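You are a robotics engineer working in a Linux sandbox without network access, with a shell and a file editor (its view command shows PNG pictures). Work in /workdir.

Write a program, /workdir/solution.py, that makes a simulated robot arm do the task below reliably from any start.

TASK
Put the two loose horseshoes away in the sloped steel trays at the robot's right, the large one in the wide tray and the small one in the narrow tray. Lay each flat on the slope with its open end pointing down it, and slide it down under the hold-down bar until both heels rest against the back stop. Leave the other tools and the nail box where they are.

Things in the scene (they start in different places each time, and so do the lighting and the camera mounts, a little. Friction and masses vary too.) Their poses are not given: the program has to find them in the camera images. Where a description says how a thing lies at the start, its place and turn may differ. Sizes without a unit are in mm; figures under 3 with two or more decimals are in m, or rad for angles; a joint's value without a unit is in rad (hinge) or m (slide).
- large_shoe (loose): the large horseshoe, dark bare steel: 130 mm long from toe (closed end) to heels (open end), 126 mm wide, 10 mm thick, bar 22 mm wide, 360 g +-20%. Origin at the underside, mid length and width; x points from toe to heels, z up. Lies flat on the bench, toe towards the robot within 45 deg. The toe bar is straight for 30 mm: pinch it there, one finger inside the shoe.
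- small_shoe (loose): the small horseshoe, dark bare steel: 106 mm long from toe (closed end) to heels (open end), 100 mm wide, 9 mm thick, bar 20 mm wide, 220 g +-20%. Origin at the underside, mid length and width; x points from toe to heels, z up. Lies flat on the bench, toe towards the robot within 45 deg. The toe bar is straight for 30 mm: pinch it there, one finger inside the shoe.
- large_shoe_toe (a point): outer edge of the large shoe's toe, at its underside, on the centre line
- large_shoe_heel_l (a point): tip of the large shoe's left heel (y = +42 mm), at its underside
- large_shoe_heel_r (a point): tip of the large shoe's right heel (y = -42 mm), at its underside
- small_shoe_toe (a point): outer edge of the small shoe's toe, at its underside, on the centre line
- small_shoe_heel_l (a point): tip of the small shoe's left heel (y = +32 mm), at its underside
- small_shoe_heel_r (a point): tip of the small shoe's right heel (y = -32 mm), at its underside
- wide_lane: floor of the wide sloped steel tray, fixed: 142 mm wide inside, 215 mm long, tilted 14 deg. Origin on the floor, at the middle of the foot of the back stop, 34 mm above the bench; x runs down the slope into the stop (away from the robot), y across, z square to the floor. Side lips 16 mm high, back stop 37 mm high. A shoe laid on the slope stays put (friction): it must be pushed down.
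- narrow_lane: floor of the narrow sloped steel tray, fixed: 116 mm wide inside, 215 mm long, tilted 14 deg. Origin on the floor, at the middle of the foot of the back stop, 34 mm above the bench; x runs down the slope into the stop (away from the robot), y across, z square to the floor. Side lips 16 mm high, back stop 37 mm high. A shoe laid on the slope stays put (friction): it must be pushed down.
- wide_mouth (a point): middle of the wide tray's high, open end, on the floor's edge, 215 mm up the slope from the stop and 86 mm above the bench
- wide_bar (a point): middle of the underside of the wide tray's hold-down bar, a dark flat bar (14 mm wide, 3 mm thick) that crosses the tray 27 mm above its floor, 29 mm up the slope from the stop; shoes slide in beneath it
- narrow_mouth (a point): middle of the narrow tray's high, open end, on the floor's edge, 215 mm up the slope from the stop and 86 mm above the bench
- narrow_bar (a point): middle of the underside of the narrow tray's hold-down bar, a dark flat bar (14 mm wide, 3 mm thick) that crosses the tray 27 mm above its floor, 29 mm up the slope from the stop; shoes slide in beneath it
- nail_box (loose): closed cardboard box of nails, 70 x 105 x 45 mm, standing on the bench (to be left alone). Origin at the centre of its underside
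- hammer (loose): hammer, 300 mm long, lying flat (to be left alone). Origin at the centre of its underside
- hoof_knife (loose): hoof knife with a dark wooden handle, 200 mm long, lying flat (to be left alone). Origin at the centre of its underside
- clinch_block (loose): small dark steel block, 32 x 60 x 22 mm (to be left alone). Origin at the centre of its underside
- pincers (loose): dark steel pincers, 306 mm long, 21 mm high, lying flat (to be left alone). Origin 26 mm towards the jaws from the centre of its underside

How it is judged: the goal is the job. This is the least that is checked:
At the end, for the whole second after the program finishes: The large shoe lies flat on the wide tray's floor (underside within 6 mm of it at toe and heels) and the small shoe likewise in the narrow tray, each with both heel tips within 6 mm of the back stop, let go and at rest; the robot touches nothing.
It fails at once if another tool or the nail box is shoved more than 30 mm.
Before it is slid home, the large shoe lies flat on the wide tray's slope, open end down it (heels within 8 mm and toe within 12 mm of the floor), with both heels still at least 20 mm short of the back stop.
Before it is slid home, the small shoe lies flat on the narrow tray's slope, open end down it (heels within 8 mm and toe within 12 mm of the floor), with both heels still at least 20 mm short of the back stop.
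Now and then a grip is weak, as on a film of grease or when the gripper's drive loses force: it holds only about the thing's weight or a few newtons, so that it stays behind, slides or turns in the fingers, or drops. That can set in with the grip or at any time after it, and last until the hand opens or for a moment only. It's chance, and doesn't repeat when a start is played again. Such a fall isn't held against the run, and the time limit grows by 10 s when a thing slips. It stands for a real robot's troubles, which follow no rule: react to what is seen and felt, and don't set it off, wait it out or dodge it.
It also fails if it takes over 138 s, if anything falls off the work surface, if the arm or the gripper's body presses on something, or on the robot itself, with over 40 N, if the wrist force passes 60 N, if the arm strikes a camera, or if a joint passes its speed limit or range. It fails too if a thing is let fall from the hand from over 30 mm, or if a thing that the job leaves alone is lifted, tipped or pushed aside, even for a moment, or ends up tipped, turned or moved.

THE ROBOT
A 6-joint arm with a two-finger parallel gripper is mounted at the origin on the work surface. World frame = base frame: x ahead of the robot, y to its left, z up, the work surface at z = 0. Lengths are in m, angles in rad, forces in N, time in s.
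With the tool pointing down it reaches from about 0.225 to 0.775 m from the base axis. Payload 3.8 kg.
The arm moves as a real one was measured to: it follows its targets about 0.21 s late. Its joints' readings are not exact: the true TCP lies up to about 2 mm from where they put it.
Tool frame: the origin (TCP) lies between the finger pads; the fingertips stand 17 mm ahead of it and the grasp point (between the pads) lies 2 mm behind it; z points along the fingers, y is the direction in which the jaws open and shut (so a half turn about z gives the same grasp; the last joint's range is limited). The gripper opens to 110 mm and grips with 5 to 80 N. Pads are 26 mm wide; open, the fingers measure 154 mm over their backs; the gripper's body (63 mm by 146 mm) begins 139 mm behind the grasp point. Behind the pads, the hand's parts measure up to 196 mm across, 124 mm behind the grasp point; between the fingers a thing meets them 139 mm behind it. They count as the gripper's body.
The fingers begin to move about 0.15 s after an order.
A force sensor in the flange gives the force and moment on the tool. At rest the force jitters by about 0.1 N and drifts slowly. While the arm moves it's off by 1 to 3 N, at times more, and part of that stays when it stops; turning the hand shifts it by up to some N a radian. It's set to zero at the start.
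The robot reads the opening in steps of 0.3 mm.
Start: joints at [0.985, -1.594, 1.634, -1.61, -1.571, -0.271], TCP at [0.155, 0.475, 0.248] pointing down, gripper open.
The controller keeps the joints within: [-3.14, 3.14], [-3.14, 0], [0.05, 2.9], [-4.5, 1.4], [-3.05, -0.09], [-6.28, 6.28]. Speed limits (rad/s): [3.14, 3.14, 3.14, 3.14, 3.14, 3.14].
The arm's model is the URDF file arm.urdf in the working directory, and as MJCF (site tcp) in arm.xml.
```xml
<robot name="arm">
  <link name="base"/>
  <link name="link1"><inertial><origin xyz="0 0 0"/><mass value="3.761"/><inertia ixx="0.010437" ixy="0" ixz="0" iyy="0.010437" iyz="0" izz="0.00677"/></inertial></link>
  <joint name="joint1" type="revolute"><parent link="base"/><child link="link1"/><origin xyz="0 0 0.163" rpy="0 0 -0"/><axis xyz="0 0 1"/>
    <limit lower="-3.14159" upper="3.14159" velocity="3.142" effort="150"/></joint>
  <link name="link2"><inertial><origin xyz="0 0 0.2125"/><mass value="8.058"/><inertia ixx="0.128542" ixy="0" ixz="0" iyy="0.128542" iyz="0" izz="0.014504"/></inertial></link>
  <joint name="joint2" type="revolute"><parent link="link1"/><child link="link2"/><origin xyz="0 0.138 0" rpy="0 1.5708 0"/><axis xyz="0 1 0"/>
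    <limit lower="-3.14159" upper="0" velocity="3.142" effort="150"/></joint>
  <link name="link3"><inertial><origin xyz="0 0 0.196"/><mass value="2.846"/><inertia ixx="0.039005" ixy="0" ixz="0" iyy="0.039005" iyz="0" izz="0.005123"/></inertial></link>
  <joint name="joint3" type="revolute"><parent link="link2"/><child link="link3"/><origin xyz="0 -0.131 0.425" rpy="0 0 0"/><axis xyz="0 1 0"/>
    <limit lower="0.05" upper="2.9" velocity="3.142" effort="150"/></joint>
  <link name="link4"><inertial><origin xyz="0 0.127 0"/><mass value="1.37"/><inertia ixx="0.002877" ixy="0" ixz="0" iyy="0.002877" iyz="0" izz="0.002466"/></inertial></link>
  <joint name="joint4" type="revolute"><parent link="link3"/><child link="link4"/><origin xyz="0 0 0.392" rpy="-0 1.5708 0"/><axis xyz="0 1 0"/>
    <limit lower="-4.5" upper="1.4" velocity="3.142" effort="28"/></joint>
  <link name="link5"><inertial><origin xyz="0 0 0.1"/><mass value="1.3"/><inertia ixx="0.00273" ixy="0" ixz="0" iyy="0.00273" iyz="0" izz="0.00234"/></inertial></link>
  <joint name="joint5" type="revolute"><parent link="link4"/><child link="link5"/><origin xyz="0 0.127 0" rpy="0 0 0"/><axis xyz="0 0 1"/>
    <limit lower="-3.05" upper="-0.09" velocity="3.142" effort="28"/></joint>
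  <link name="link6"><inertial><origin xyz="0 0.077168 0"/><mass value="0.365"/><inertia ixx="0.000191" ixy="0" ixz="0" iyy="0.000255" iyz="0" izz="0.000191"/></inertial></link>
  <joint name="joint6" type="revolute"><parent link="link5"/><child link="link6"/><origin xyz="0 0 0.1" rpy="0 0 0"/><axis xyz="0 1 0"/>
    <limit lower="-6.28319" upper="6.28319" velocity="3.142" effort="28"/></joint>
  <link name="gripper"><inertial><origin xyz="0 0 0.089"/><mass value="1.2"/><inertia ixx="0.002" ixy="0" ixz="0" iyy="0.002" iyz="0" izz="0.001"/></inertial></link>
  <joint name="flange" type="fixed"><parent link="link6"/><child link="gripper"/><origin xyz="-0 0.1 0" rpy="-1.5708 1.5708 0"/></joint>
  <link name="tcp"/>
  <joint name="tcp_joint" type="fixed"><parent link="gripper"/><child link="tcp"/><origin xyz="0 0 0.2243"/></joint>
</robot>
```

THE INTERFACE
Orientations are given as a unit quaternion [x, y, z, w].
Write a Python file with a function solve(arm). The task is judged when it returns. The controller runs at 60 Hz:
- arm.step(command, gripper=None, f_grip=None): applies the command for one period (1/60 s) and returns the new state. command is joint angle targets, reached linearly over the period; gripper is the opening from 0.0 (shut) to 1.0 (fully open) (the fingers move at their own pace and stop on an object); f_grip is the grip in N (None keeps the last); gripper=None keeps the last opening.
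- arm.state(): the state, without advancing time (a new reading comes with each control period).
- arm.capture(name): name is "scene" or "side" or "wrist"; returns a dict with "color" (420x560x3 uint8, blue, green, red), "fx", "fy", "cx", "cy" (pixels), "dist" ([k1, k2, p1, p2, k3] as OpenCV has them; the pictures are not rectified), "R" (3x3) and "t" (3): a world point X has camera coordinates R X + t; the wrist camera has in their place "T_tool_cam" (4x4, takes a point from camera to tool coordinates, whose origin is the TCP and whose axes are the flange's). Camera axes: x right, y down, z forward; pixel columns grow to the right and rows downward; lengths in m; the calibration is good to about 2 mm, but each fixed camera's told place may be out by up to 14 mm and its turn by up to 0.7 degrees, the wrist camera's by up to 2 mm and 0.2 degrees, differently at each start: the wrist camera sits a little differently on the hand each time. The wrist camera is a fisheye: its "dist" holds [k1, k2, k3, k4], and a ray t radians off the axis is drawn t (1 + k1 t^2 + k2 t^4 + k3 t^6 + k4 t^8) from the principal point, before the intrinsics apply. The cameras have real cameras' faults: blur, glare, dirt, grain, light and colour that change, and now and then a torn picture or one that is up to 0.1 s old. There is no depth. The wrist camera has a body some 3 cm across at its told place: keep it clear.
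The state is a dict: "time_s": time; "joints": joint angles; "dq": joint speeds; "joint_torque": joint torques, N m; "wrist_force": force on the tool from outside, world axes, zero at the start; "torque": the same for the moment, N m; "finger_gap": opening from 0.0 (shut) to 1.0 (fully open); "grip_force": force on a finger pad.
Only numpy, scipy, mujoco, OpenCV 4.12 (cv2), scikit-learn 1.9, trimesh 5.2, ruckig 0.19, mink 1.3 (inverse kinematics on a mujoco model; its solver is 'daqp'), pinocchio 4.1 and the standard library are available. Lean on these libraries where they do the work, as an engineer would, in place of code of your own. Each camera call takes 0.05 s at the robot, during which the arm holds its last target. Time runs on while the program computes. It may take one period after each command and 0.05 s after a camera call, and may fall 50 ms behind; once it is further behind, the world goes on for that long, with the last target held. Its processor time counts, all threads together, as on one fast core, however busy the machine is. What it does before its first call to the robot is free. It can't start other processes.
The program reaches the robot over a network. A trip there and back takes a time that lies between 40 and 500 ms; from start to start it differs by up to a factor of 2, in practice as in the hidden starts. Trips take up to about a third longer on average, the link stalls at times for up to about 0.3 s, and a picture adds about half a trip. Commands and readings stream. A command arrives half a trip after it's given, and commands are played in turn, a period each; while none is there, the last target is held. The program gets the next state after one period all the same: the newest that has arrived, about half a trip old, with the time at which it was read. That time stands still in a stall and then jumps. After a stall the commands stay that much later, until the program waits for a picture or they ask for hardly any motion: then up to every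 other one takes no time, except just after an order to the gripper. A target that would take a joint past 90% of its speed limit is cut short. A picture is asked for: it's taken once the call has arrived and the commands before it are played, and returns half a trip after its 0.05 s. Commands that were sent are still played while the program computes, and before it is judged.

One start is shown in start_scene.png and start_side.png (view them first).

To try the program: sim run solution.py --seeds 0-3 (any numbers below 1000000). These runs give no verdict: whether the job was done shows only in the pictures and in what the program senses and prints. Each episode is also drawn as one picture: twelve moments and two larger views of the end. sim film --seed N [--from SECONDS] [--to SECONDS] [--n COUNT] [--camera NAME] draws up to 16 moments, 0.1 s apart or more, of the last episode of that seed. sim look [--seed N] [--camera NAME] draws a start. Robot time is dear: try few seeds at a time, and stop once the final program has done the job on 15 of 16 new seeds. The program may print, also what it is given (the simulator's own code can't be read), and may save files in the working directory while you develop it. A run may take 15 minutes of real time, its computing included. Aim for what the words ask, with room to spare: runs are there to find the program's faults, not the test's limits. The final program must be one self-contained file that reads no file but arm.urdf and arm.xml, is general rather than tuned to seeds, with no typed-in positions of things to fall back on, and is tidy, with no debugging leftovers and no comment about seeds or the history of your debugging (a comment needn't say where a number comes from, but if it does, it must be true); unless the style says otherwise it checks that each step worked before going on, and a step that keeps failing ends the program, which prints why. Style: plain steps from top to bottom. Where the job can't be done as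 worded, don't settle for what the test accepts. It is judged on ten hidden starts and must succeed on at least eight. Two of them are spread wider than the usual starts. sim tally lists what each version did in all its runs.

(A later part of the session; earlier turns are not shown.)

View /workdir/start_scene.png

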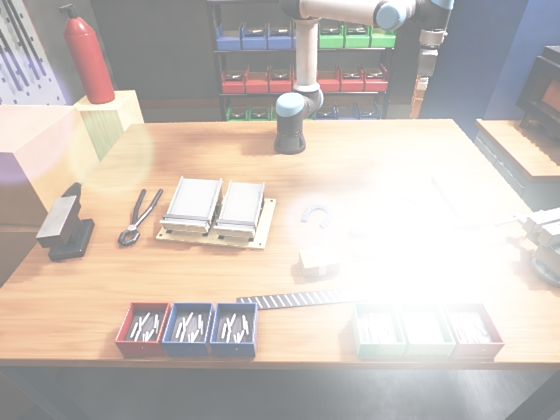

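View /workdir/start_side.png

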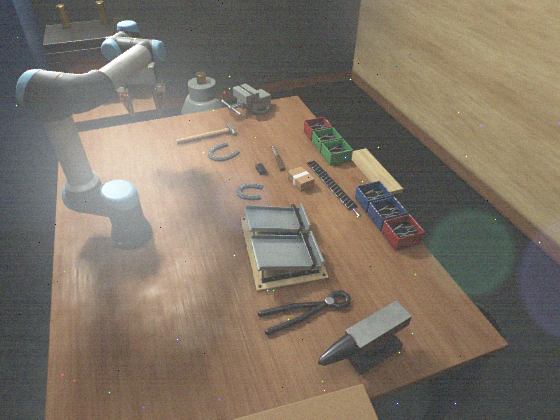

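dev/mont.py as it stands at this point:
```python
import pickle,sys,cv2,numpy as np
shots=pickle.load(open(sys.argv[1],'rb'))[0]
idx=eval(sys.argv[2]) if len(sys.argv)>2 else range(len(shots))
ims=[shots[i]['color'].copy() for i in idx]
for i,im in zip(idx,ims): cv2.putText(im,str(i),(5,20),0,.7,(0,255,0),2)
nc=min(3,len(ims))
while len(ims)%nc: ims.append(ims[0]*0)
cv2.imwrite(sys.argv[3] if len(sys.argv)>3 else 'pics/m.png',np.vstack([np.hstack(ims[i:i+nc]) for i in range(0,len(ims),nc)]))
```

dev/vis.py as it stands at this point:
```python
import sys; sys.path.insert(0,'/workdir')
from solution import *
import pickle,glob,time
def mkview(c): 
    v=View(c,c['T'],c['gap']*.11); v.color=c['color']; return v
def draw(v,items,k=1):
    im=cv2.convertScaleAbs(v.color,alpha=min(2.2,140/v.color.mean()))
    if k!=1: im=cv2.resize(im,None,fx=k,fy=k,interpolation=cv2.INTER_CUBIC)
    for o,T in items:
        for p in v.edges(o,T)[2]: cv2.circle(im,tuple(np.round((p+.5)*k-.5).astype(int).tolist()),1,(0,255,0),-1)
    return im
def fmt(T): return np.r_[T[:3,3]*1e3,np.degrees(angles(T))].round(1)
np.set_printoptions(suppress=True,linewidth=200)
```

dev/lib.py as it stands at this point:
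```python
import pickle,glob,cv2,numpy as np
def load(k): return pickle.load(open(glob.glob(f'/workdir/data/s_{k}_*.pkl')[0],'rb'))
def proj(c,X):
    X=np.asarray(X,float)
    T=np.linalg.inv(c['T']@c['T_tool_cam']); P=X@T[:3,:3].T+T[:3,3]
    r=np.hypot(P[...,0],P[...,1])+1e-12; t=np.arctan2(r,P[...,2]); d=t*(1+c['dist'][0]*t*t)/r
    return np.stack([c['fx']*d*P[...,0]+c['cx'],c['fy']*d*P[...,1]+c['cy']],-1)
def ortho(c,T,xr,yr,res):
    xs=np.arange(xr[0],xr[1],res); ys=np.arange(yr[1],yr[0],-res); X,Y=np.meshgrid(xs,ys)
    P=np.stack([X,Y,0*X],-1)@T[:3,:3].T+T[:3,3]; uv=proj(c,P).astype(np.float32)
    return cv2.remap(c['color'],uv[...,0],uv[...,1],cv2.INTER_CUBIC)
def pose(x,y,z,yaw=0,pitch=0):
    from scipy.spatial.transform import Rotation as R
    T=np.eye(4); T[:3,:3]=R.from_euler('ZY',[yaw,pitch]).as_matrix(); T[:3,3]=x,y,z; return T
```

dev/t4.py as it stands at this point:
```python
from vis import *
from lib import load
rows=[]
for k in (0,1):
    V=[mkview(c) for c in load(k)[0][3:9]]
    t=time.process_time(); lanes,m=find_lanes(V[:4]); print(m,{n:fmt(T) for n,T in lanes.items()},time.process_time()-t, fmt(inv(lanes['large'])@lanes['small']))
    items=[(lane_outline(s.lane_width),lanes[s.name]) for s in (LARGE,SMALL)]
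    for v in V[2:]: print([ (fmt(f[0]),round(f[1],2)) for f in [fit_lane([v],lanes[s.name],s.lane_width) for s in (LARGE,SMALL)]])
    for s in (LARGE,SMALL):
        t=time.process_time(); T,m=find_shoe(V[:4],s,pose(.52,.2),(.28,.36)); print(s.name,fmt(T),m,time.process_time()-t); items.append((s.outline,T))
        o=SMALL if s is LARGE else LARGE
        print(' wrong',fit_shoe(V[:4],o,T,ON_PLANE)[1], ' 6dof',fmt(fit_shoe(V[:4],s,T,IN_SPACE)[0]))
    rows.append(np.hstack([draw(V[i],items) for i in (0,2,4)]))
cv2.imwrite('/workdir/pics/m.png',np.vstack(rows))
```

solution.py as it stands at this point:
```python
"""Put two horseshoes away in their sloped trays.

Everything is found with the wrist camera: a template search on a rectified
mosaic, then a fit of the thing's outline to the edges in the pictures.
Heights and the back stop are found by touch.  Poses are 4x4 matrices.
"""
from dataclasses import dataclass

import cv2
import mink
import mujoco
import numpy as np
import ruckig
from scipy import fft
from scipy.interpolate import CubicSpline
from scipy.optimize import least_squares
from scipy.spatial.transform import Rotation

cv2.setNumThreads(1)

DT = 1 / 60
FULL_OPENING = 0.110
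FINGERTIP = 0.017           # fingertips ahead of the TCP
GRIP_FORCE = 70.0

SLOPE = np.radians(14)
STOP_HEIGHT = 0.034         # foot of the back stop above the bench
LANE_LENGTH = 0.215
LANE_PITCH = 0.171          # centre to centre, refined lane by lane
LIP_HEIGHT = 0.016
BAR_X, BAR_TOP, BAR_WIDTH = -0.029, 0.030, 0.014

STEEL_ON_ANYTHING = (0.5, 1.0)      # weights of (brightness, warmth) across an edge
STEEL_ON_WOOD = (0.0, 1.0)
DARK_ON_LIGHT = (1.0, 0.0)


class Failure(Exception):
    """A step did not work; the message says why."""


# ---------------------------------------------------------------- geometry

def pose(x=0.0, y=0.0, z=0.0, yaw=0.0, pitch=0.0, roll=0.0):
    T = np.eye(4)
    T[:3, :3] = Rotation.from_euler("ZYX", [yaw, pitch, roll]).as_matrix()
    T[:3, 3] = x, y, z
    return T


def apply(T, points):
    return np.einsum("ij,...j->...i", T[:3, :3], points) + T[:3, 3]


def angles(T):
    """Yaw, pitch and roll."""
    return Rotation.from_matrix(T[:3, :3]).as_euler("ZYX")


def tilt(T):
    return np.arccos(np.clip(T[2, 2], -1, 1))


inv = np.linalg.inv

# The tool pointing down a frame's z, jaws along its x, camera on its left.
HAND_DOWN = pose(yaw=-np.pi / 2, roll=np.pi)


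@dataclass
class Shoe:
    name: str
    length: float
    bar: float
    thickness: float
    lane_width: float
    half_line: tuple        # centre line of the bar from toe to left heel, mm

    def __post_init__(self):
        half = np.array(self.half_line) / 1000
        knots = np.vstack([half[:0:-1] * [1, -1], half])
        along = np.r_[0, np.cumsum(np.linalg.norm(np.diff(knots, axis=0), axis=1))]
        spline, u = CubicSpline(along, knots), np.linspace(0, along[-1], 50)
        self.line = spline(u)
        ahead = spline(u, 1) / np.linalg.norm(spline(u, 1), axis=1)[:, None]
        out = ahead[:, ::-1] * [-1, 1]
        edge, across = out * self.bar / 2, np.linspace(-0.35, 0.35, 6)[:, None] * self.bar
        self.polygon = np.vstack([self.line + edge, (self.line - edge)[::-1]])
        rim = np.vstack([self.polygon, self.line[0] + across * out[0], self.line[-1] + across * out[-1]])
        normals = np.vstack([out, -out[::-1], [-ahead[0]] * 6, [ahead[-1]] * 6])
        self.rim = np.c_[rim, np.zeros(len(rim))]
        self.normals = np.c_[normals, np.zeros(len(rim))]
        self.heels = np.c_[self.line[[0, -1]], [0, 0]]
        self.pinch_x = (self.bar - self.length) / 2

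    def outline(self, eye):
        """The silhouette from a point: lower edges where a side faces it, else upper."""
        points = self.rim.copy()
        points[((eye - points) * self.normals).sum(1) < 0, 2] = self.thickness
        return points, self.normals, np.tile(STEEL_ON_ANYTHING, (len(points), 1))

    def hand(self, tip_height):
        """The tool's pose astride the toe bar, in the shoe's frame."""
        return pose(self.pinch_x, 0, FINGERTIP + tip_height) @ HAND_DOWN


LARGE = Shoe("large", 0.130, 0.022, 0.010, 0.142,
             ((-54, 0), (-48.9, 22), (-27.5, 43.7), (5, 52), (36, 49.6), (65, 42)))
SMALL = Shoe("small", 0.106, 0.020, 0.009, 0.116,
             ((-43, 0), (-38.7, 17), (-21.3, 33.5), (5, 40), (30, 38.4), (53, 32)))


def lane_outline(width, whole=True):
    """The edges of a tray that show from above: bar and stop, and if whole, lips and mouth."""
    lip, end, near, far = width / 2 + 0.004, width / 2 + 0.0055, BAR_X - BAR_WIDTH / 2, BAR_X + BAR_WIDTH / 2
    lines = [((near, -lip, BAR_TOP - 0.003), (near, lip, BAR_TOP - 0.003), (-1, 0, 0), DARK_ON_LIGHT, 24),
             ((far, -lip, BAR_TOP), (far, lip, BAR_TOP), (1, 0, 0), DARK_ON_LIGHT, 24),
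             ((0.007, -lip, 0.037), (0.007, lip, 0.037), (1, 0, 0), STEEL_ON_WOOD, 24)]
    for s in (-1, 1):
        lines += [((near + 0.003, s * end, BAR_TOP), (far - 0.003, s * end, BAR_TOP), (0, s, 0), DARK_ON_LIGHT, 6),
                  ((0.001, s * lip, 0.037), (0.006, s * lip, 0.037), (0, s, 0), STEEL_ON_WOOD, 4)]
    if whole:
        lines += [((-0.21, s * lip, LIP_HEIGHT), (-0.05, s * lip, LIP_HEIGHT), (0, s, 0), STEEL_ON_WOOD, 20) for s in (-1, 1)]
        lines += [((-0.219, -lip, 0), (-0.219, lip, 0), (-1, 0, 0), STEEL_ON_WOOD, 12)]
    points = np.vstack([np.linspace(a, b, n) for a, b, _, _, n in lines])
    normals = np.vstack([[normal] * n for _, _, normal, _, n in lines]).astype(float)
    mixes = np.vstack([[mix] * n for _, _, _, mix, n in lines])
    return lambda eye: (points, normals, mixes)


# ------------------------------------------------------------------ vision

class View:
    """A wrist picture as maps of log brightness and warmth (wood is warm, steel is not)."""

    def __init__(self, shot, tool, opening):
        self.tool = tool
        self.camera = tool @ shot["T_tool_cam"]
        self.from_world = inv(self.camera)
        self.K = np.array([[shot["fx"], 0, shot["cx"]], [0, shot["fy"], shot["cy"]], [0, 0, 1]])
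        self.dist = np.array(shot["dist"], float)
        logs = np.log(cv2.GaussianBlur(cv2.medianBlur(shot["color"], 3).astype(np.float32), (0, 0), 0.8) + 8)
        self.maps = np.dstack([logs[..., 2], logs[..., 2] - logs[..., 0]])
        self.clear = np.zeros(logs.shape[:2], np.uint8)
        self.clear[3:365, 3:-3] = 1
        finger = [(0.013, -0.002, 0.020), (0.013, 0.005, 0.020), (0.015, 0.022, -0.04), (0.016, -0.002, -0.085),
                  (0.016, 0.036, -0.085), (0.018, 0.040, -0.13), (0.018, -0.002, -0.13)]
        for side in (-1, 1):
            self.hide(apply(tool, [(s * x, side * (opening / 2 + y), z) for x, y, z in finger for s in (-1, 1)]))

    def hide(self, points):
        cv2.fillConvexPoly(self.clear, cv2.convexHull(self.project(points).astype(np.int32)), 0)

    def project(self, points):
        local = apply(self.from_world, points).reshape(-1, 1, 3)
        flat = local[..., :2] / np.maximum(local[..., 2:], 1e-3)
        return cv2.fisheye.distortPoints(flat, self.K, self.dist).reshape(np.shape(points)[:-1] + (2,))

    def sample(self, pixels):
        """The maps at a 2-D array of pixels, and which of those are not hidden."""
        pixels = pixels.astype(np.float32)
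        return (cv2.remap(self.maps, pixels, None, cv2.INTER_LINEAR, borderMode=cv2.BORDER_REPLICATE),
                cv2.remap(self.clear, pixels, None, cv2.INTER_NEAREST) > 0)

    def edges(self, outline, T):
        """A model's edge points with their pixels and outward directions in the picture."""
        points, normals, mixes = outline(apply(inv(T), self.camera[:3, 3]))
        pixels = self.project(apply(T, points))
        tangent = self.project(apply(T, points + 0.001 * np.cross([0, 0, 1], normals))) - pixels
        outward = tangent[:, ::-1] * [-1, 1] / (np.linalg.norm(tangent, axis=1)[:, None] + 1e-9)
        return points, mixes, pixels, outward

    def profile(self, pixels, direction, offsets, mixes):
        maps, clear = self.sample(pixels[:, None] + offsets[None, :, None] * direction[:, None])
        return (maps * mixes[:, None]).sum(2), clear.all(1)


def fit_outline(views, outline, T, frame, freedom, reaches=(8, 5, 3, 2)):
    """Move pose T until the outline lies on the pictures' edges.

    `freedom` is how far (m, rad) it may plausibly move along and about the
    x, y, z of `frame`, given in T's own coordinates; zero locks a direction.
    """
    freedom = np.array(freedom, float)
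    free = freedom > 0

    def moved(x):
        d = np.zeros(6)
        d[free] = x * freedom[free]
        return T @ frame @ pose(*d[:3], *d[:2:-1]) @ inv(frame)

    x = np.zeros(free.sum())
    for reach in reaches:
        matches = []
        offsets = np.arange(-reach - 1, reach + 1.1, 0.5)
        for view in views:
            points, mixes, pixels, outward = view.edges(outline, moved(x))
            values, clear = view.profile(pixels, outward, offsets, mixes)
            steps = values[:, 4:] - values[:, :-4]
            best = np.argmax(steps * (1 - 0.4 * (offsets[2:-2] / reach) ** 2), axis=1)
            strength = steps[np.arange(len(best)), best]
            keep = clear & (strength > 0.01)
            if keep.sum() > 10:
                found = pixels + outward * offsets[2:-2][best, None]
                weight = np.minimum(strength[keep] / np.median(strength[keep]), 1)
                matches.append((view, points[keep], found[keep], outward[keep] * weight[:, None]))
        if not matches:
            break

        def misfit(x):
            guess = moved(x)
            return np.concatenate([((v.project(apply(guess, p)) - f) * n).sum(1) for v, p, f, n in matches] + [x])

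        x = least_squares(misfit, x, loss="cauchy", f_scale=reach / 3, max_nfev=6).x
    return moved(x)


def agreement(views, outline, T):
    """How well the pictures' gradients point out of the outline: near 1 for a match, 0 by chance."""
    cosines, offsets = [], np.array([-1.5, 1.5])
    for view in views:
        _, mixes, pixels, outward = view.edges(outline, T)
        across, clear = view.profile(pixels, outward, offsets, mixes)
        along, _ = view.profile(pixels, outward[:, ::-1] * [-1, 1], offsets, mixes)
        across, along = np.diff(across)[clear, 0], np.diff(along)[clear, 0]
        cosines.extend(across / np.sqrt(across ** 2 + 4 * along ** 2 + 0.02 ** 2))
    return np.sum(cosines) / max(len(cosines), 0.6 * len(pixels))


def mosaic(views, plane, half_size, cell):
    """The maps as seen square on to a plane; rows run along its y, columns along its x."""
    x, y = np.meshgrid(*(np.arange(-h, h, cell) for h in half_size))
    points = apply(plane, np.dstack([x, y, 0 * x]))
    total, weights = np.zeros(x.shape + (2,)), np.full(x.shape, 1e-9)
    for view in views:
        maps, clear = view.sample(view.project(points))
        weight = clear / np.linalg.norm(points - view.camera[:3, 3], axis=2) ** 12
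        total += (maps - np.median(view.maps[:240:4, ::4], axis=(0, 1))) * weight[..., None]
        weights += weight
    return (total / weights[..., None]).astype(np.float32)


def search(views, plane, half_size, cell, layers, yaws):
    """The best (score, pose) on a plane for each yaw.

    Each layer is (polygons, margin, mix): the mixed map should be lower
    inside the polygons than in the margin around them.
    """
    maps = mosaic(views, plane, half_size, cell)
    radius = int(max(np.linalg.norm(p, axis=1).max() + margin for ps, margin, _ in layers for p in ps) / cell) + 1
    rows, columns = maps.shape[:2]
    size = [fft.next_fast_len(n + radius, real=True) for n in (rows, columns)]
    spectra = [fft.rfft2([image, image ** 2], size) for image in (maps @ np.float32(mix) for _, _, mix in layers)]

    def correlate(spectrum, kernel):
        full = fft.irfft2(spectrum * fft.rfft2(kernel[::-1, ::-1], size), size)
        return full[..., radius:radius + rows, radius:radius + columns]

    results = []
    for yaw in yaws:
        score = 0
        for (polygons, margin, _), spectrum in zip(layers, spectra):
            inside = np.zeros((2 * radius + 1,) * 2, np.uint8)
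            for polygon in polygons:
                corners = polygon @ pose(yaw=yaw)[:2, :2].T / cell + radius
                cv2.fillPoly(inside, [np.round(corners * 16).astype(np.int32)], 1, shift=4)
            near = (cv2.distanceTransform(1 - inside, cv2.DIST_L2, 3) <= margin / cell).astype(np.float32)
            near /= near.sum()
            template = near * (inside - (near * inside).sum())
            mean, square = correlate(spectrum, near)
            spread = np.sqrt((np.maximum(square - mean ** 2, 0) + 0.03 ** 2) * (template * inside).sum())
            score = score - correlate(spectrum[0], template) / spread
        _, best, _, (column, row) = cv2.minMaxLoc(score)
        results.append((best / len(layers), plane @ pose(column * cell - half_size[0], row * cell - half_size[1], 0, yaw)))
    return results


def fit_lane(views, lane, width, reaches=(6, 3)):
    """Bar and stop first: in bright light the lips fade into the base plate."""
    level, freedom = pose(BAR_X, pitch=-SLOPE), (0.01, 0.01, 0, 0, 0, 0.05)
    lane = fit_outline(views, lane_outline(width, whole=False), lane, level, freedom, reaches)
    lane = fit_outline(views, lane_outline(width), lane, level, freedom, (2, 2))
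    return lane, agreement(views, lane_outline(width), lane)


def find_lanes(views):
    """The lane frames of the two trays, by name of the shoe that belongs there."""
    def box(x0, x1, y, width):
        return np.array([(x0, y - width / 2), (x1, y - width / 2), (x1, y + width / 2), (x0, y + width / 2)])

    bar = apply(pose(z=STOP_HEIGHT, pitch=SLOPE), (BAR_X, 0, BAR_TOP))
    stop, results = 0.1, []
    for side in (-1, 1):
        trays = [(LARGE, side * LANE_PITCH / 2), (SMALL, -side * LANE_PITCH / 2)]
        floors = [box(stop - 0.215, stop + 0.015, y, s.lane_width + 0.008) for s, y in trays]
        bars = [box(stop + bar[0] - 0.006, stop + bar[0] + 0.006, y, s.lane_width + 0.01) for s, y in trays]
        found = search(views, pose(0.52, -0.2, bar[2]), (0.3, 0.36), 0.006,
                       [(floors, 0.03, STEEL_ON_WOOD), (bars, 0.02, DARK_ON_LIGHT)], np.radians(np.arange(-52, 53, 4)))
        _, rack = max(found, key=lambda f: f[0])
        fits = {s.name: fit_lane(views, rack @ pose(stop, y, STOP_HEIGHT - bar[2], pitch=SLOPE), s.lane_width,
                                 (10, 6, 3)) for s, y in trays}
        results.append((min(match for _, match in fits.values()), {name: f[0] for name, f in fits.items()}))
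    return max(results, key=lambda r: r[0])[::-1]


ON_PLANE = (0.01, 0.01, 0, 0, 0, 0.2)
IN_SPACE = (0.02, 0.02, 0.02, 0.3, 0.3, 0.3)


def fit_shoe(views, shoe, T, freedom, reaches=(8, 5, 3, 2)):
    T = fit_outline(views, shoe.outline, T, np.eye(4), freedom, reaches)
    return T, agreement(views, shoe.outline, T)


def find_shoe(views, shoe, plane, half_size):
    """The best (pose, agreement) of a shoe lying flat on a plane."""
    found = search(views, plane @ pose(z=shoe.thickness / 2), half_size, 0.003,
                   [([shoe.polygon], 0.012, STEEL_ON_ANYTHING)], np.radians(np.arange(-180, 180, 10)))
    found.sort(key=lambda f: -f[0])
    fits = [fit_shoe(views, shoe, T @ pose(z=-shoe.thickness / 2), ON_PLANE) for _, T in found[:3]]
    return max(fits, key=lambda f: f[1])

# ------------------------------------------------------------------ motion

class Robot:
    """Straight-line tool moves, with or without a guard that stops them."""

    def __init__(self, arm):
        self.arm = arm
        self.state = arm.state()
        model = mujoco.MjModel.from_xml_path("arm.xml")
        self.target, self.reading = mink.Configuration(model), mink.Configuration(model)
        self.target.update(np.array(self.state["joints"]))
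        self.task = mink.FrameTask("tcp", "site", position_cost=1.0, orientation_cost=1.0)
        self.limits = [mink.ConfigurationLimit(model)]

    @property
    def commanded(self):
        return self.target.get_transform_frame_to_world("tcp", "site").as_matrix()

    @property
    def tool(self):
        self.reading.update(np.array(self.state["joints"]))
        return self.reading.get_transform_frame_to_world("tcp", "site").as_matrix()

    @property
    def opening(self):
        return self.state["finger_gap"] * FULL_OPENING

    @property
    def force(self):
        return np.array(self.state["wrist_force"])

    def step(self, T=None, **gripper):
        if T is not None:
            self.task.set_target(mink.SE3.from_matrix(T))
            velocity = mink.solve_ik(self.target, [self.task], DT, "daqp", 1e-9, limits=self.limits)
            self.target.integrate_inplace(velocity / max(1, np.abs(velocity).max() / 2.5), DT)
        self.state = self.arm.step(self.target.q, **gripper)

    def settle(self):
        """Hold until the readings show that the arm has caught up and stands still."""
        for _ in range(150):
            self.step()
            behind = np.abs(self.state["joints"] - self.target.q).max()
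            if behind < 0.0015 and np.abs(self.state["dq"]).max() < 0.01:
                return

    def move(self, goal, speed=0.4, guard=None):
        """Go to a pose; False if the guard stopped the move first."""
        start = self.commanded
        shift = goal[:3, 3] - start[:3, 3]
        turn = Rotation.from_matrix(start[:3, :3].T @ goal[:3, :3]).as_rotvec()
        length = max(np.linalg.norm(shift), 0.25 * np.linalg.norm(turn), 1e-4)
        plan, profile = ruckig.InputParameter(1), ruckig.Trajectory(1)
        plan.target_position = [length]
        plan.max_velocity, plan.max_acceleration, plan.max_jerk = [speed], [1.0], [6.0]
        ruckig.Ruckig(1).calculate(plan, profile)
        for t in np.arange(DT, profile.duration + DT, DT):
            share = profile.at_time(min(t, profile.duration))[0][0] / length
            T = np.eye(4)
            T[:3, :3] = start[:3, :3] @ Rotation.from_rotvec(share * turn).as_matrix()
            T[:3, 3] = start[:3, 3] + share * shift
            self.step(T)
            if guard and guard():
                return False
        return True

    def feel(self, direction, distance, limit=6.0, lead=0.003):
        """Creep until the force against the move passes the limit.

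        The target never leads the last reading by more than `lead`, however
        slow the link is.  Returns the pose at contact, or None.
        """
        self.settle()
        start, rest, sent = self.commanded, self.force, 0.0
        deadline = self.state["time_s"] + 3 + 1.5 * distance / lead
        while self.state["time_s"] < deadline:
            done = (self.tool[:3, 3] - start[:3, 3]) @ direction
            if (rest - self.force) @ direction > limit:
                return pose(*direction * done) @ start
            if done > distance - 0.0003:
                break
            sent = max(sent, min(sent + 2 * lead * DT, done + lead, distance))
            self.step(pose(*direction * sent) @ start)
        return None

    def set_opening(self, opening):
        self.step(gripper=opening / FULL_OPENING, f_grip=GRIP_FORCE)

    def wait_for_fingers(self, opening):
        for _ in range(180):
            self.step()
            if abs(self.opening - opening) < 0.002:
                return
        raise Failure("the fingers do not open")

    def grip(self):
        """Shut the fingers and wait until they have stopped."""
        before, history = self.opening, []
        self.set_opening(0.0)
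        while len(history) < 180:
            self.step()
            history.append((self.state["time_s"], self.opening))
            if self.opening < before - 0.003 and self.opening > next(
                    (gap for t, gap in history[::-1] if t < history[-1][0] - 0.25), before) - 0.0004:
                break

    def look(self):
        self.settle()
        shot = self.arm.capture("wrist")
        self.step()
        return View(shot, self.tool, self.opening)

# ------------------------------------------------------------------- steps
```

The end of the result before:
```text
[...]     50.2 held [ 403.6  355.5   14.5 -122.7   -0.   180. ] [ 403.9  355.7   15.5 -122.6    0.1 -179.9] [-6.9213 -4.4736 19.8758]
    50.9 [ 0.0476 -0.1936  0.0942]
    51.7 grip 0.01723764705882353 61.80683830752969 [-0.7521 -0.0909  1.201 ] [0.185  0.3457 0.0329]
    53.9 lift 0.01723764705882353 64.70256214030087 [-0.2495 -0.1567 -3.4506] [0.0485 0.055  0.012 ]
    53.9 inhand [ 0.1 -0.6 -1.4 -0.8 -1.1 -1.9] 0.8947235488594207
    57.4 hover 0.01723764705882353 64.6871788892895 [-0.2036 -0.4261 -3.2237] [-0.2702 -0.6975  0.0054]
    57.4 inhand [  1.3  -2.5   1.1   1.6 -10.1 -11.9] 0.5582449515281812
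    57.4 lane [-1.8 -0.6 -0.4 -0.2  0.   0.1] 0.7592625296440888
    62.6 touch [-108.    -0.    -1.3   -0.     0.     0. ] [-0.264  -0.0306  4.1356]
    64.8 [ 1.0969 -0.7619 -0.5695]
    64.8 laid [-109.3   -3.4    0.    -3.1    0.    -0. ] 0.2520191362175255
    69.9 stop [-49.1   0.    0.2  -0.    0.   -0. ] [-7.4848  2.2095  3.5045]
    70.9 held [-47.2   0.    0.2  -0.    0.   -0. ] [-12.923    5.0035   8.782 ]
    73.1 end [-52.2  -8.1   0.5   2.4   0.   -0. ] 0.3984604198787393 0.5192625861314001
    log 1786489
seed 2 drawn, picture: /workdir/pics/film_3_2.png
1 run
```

```bash
cd /workdir; python dev/mont.py data/s_1786489_x.pkl "[2,3,4,5,6,7,8,9,10,11,12,13]"
```

View /workdir/pics/m.png

View /workdir/pics/film_3_2.png

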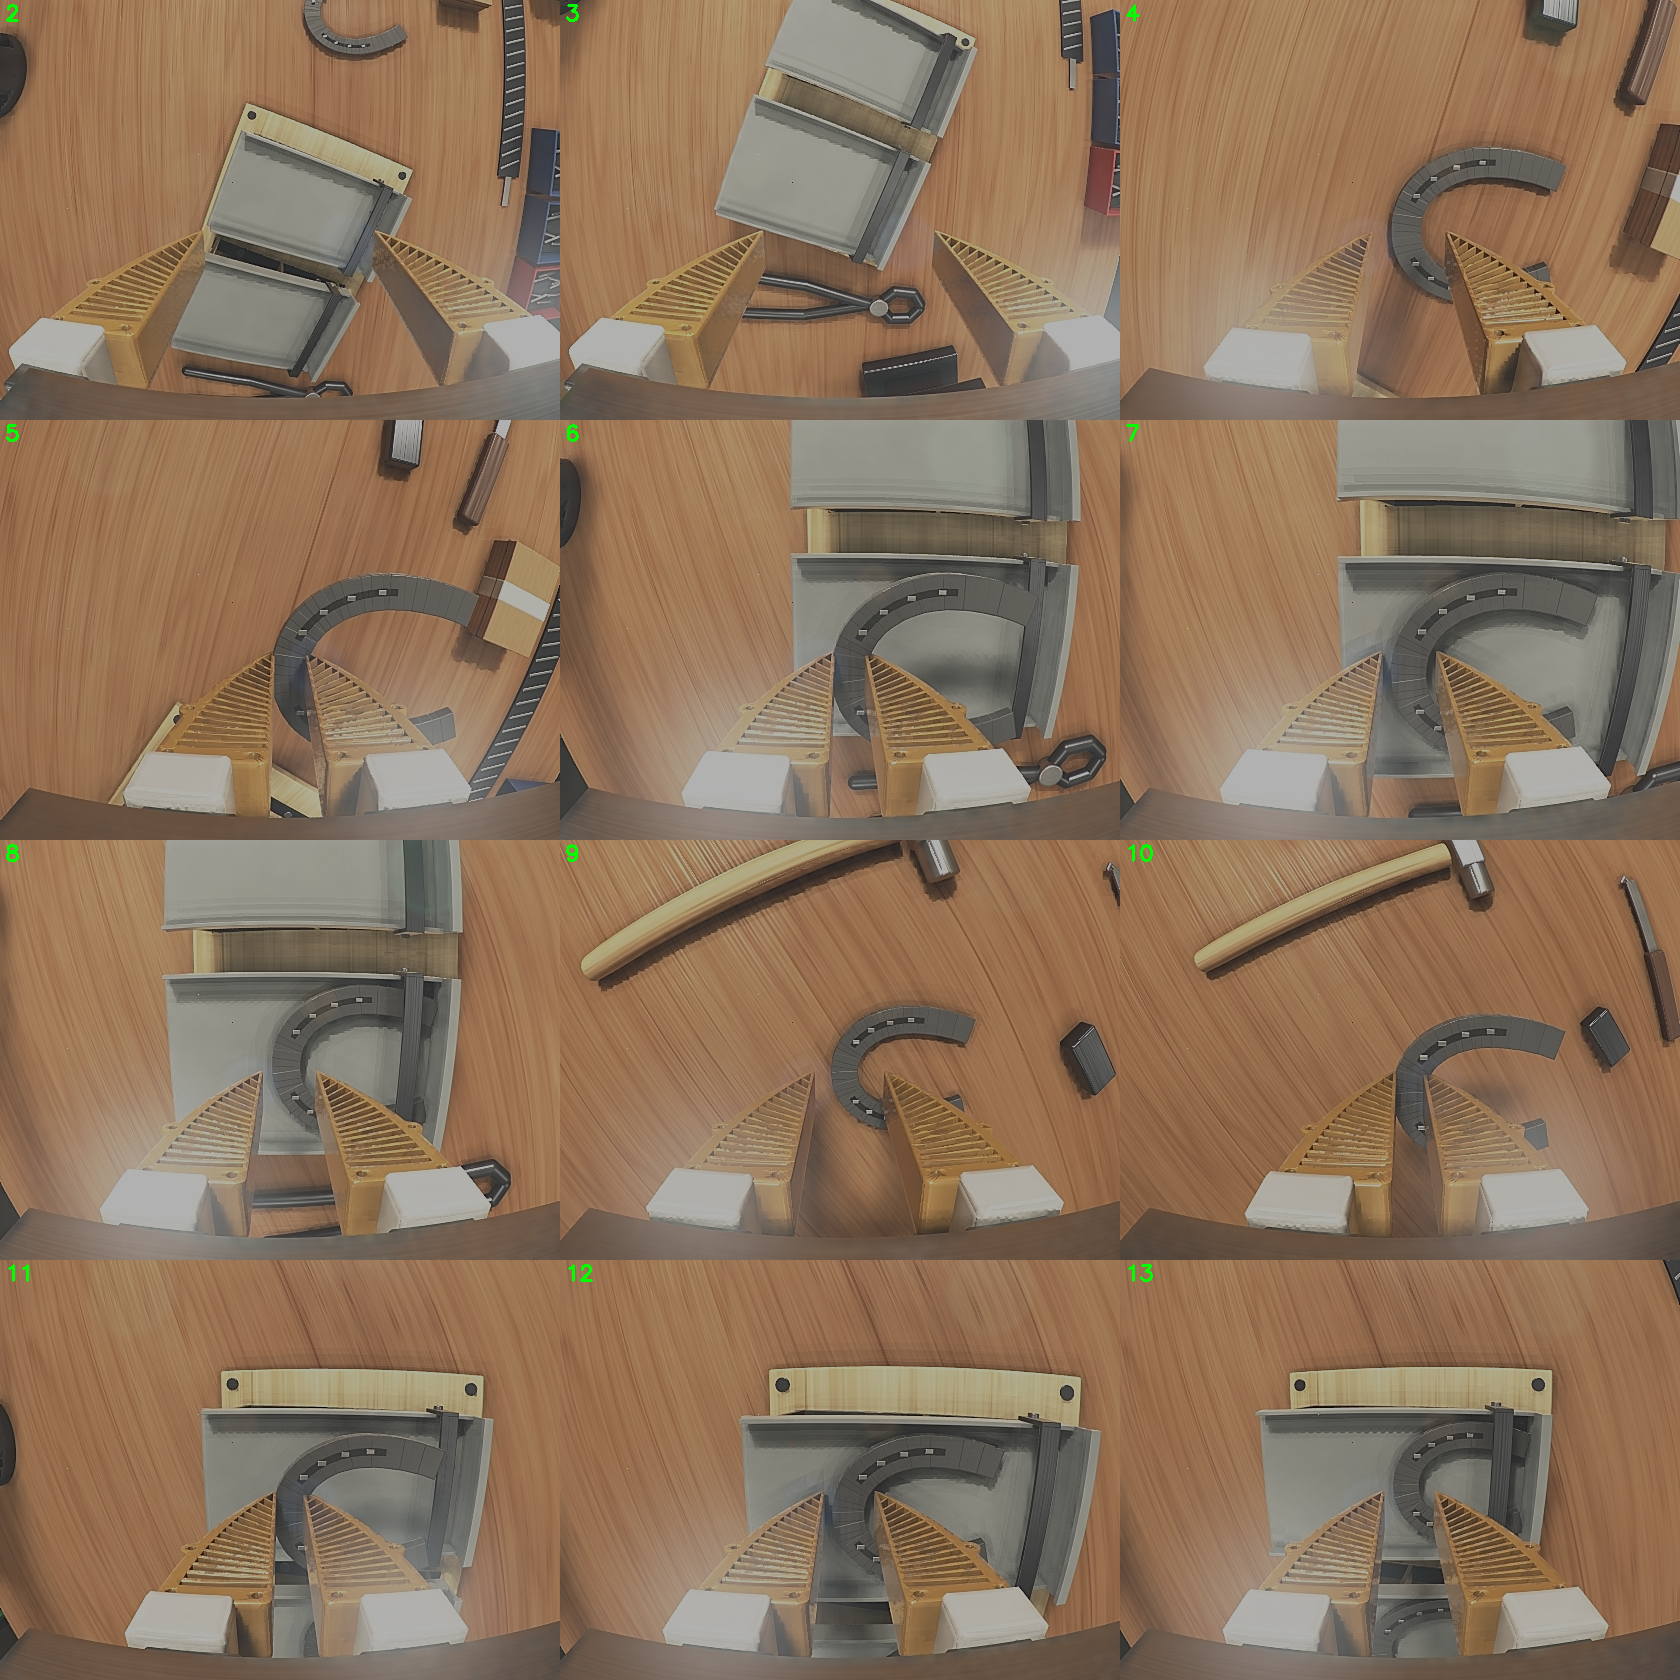

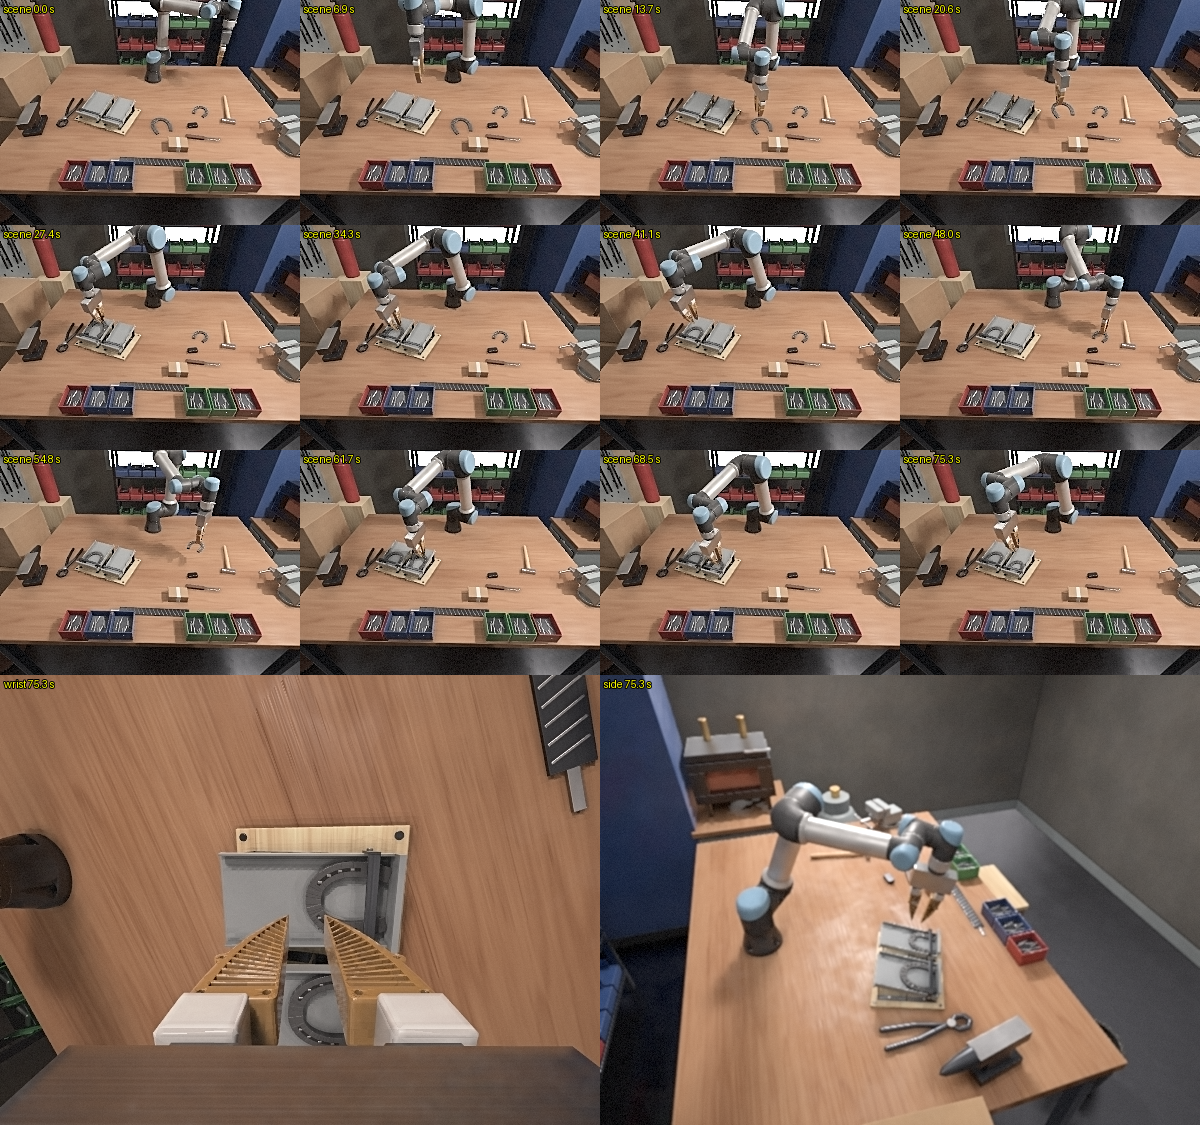

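```bash
cd /workdir; python - <<'EOF'
s=open('solution.py').read()
s=s.replace('''STEEL_ON_ANYTHING = (0.5, 1.0)      # weights of (brightness, warmth) across an edge
STEEL_ON_WOOD = (0.0, 1.0)
DARK_ON_LIGHT = (1.0, 0.0)
''','''# Kinds of edge: the weights of brightness and of warmth, and whether they may rise or fall outwards.
STEEL_ON_WOOD = (0.0, 1.0, False)
DARK_ON_LIGHT = (1.0, 0.0, False)
STEEL_ON_EITHER = (0.5, 1.0, False)
ANY_CHANGE = (1.0, 1.0, True)
''').replace("STEEL_ON_ANYTHING","STEEL_ON_EITHER")
a=s.index("        rim = np.vstack([self.polygon"); b=s.index("    def hand(")
s=s[:a]+'''        rim = np.vstack([self.polygon, self.line[0] + across * out[0], self.line[-1] + across * out[-1]])
        normals = np.vstack([out, -out[::-1], [-ahead[0]] * 6, [ahead[-1]] * 6])
        self.rim, self.normals = np.c_[rim, np.zeros(len(rim))], np.c_[normals, np.zeros(len(rim))]
        grooved = (np.abs(self.line[:, 1]) > 0.023) & (self.line[:, 0] < 0.012)
        groove = np.vstack([(self.line + s * 0.0022 * out)[grooved] for s in (1, -1)])
        self.groove = np.c_[groove, np.full(len(groove), self.thickness)]
        self.groove_normals = np.c_[np.vstack([out[grooved], -out[grooved]]), np.zeros(len(groove))]
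        self.heels = np.c_[self.line[[0, -1]], [0, 0]]
        self.pinch_x = (self.bar - self.length) / 2

    def silhouette(self, eye):
        """The outline seen from a point: lower edges where a side faces it, else upper."""
        points = self.rim.copy()
        points[((eye - points) * self.normals).sum(1) < 0, 2] = self.thickness
        return points, self.normals, np.tile(STEEL_ON_EITHER, (len(points), 1))

    def face(self, eye):
        """The top face's rim and nail grooves, which show on steel and among shadows too."""
        return (np.vstack([self.rim + [0, 0, self.thickness], self.groove]),
                np.vstack([self.normals, self.groove_normals]),
                np.array([ANY_CHANGE] * len(self.rim) + [DARK_ON_LIGHT] * len(self.groove)))

'''+s[b:]
a=s.index("    def profile("); b=s.index("def fit_outline")
s=s[:a]+'''    def steps(self, pixels, direction, offsets, kinds):
        """The edge strength at offsets along a direction from each pixel, and whether all is in sight."""
        places = pixels[:, None] + offsets[None, :, None] * direction[:, None]
        (ahead, clear), (behind, also) = (self.sample(places + s * direction[:, None]) for s in (1, -1))
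        change = (ahead - behind) * kinds[:, None, :2]
        return np.where(kinds[:, 2:] > 0, np.linalg.norm(change, axis=2), change.sum(2)), (clear & also).all(1)


'''+s[b:]
s=s.replace('''        offsets = np.arange(-reach - 1, reach + 1.1, 0.5)''','''        offsets = np.arange(-reach, reach + 0.1, 0.5)''')
s=s.replace('''            values, clear = view.profile(pixels, outward, offsets, mixes)
            steps = values[:, 4:] - values[:, :-4]
''','''            steps, clear = view.steps(pixels, outward, offsets, mixes)
''').replace("offsets[2:-2]","offsets")
a=s.index("    cosines, offsets = []"); b=s.index("def mosaic")
s=s[:a]+'''    cosines, here = [], np.zeros(1)
    for view in views:
        _, kinds, pixels, outward = view.edges(outline, T)
        across, clear = view.steps(pixels, outward, here, kinds)
        along, _ = view.steps(pixels, outward[:, ::-1] * [-1, 1], here, kinds)
        cosines.extend((across / np.sqrt(across ** 2 + 16 * along ** 2 + 0.03 ** 2))[clear, 0])
    return np.sum(cosines) / max(len(cosines), 0.6 * len(pixels))


'''+s[b:]
s=s.replace("np.float32(mix)","np.float32(mix[:2])").replace("mixes","kinds")
s=s.replace('''    T = fit_outline(views, shoe.outline, T, np.eye(4), freedom, reaches)
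    return T, agreement(views, shoe.outline, T)''','''    rough = fit_outline(views, shoe.silhouette, T, np.eye(4), freedom, reaches)
    fits = [fit_outline(views, shoe.face, start, np.eye(4), freedom, (4, 3, 2)) for start in (T, rough)]
    return max(((fit, agreement(views, shoe.face, fit)) for fit in fits + [rough]), key=lambda f: f[1])''')
open('solution.py','w').write(s)
EOF
cat > dev/t5.py <<'EOF'
from vis import *
from lib import load
V=[mkview(c) for c in load(1786489)[0]]
lanes,m=find_lanes(V[:4]); print(m)
ims=[]
for s,o in ((LARGE,4),(SMALL,9)):
    lane=lanes[s.name]; T,m=find_shoe(V[:4],s,pose(.52,.2),(.28,.36)); print(fmt(T),m)
    w=SMALL if s is LARGE else LARGE; print('wrong',fit_shoe(V[:4],w,T,IN_SPACE)[1],find_shoe(V[2:4],w,pose(.52,-.3),(.28,.2))[1],find_shoe(V[2:4],w,lane@pose(-.1),(.12,.1))[1])
    for i,T0,fr in [(o,T,ON_PLANE),(o+1,V[o+1].tool@inv(s.hand(.001)),IN_SPACE),(o+2,V[o+2].tool@inv(s.hand(.001)),IN_SPACE),(o+3,lane@pose(-.055-s.length/2),ON_PLANE),(o+4,lane@pose(-s.length/2),ON_PLANE)]:
        H,m=fit_shoe([V[i]],s,T0,fr); print(i,fmt(inv(T0)@H),m); ims.append(draw(V[i],[(s.face,H)],1.3)[120:460,300:660])
        if i>=o+3:
            H,m=find_shoe([V[i]],s,lane@pose(-.1),(.12,.1)); print('   search',fmt(inv(T0)@H),m, fit_lane([V[i]],lane,s.lane_width)[1])
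cv2.imwrite('/workdir/pics/m.png',np.vstack([np.hstack(ims[:5]),np.hstack(ims[5:])]))
EOF
sed -i 's/s.outline/s.face/' dev/t4.py; python dev/t4.py | grep -v '^\['; python dev/t5.py
```

View /workdir/pics/m.png

```text
0.6306546088509105 {'large': array([ 606. , -309. ,   34. ,  -22.6,   14. ,   -0. ]), 'small': array([ 673.4, -156.1,   34. ,  -24.2,   14. ,    0. ])} 0.6271934300000002 [  3.4 167.    0.9  -1.5   0.    0.4]
large [533.5 107.7   0.   -0.7   0.    0. ] 0.7420144771800463 1.0482800610000003
 wrong 0.49000865870212995  6dof [534.4 106.9  -2.5  -0.2  -1.   -0.2]
small [503.7 379.6   0.  -25.    0.    0. ] 0.7388554803125326 0.9797354480000005
 wrong 0.28307606356570736  6dof [503.4 378.9   2.6 -25.2  -0.2  -2.3]
0.739213959410892 {'large': array([ 643.3, -233.7,   34. ,    3.7,   14. ,    0. ]), 'small': array([629.2, -62. ,  34. ,   4.1,  14. ,   0. ])} 0.6864971280000001 [ -3.  172.3  -0.8   0.4   0.   -0.1]
large [577.2 320.3   0.  -50.3   0.    0. ] 0.7417788331305054 0.46274314999999966
 wrong 0.4865078018922668  6dof [576.7 320.1   1.7 -50.9  -0.8  -1.6]
small [465.6 139.7   0.   39.9   0.    0. ] 0.7166460715848845 0.5434648299999996
 wrong 0.38400895880613434  6dof [465.2 139.   -4.   40.4   2.3  -0.8]
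0.712406244439862
[589.7  49.4   0.   15.7   0.    0. ] 0.7104106285044473
wrong 0.46925479584359137 0.2555874538483684 0.21347924819153838
4 [-1.4 -1.   0.   0.4  0.   0. ] 0.7306771903861333
5 [ 0.3 -0.3 -2.   0.  -1.4  0.3] 0.764477205995679
6 [-0.1  0.3 -0.5  0.3 -0.9  0.9] 0.6711486129812975
7 [-0.4  0.8 -0.  -0.3  0.   0. ] 0.6829566587897091
   search [ -3.2   6.5  -0.  -78.8   0.    0. ] 0.24088804829657234 0.8195729578990466
8 [-2.1  1.4  0.   0.1  0.   0. ] 0.5958641282558444
   search [ -1.2   7.8   0.  -87.9   0.    0. ] 0.34016870603758037 0.5121561919328346
[442.6 333.8   0.  -32.2   0.    0. ] 0.7212224003997388
wrong 0.5471756188062425 0.23220096594813935 0.28261242067608344
9 [-1.9 -1.8  0.  -1.2  0.   0. ] 0.748778225221141
10 [ 0.1 -0.6 -1.4 -0.8 -1.1 -1.9] 0.7069321481294101
11 [-0.2 -0.6 -1.5 -0.3 -1.5 -1.4] 0.6552697863040492
12 [-0.9  0.6  0.  -1.1  0.   0. ] 0.6917210272813031
   search [  79.4   10.2    0.  -115.4    0.     0. ] 0.20525153920757572 0.6845517894727298
13 [-3.4  1.4 -0.  -0.4  0.   0. ] 0.6343307616140343
   search [ -1.    6.6  -0.  -89.1   0.    0. ] 0.32588207901225436 0.46449480267163723
```

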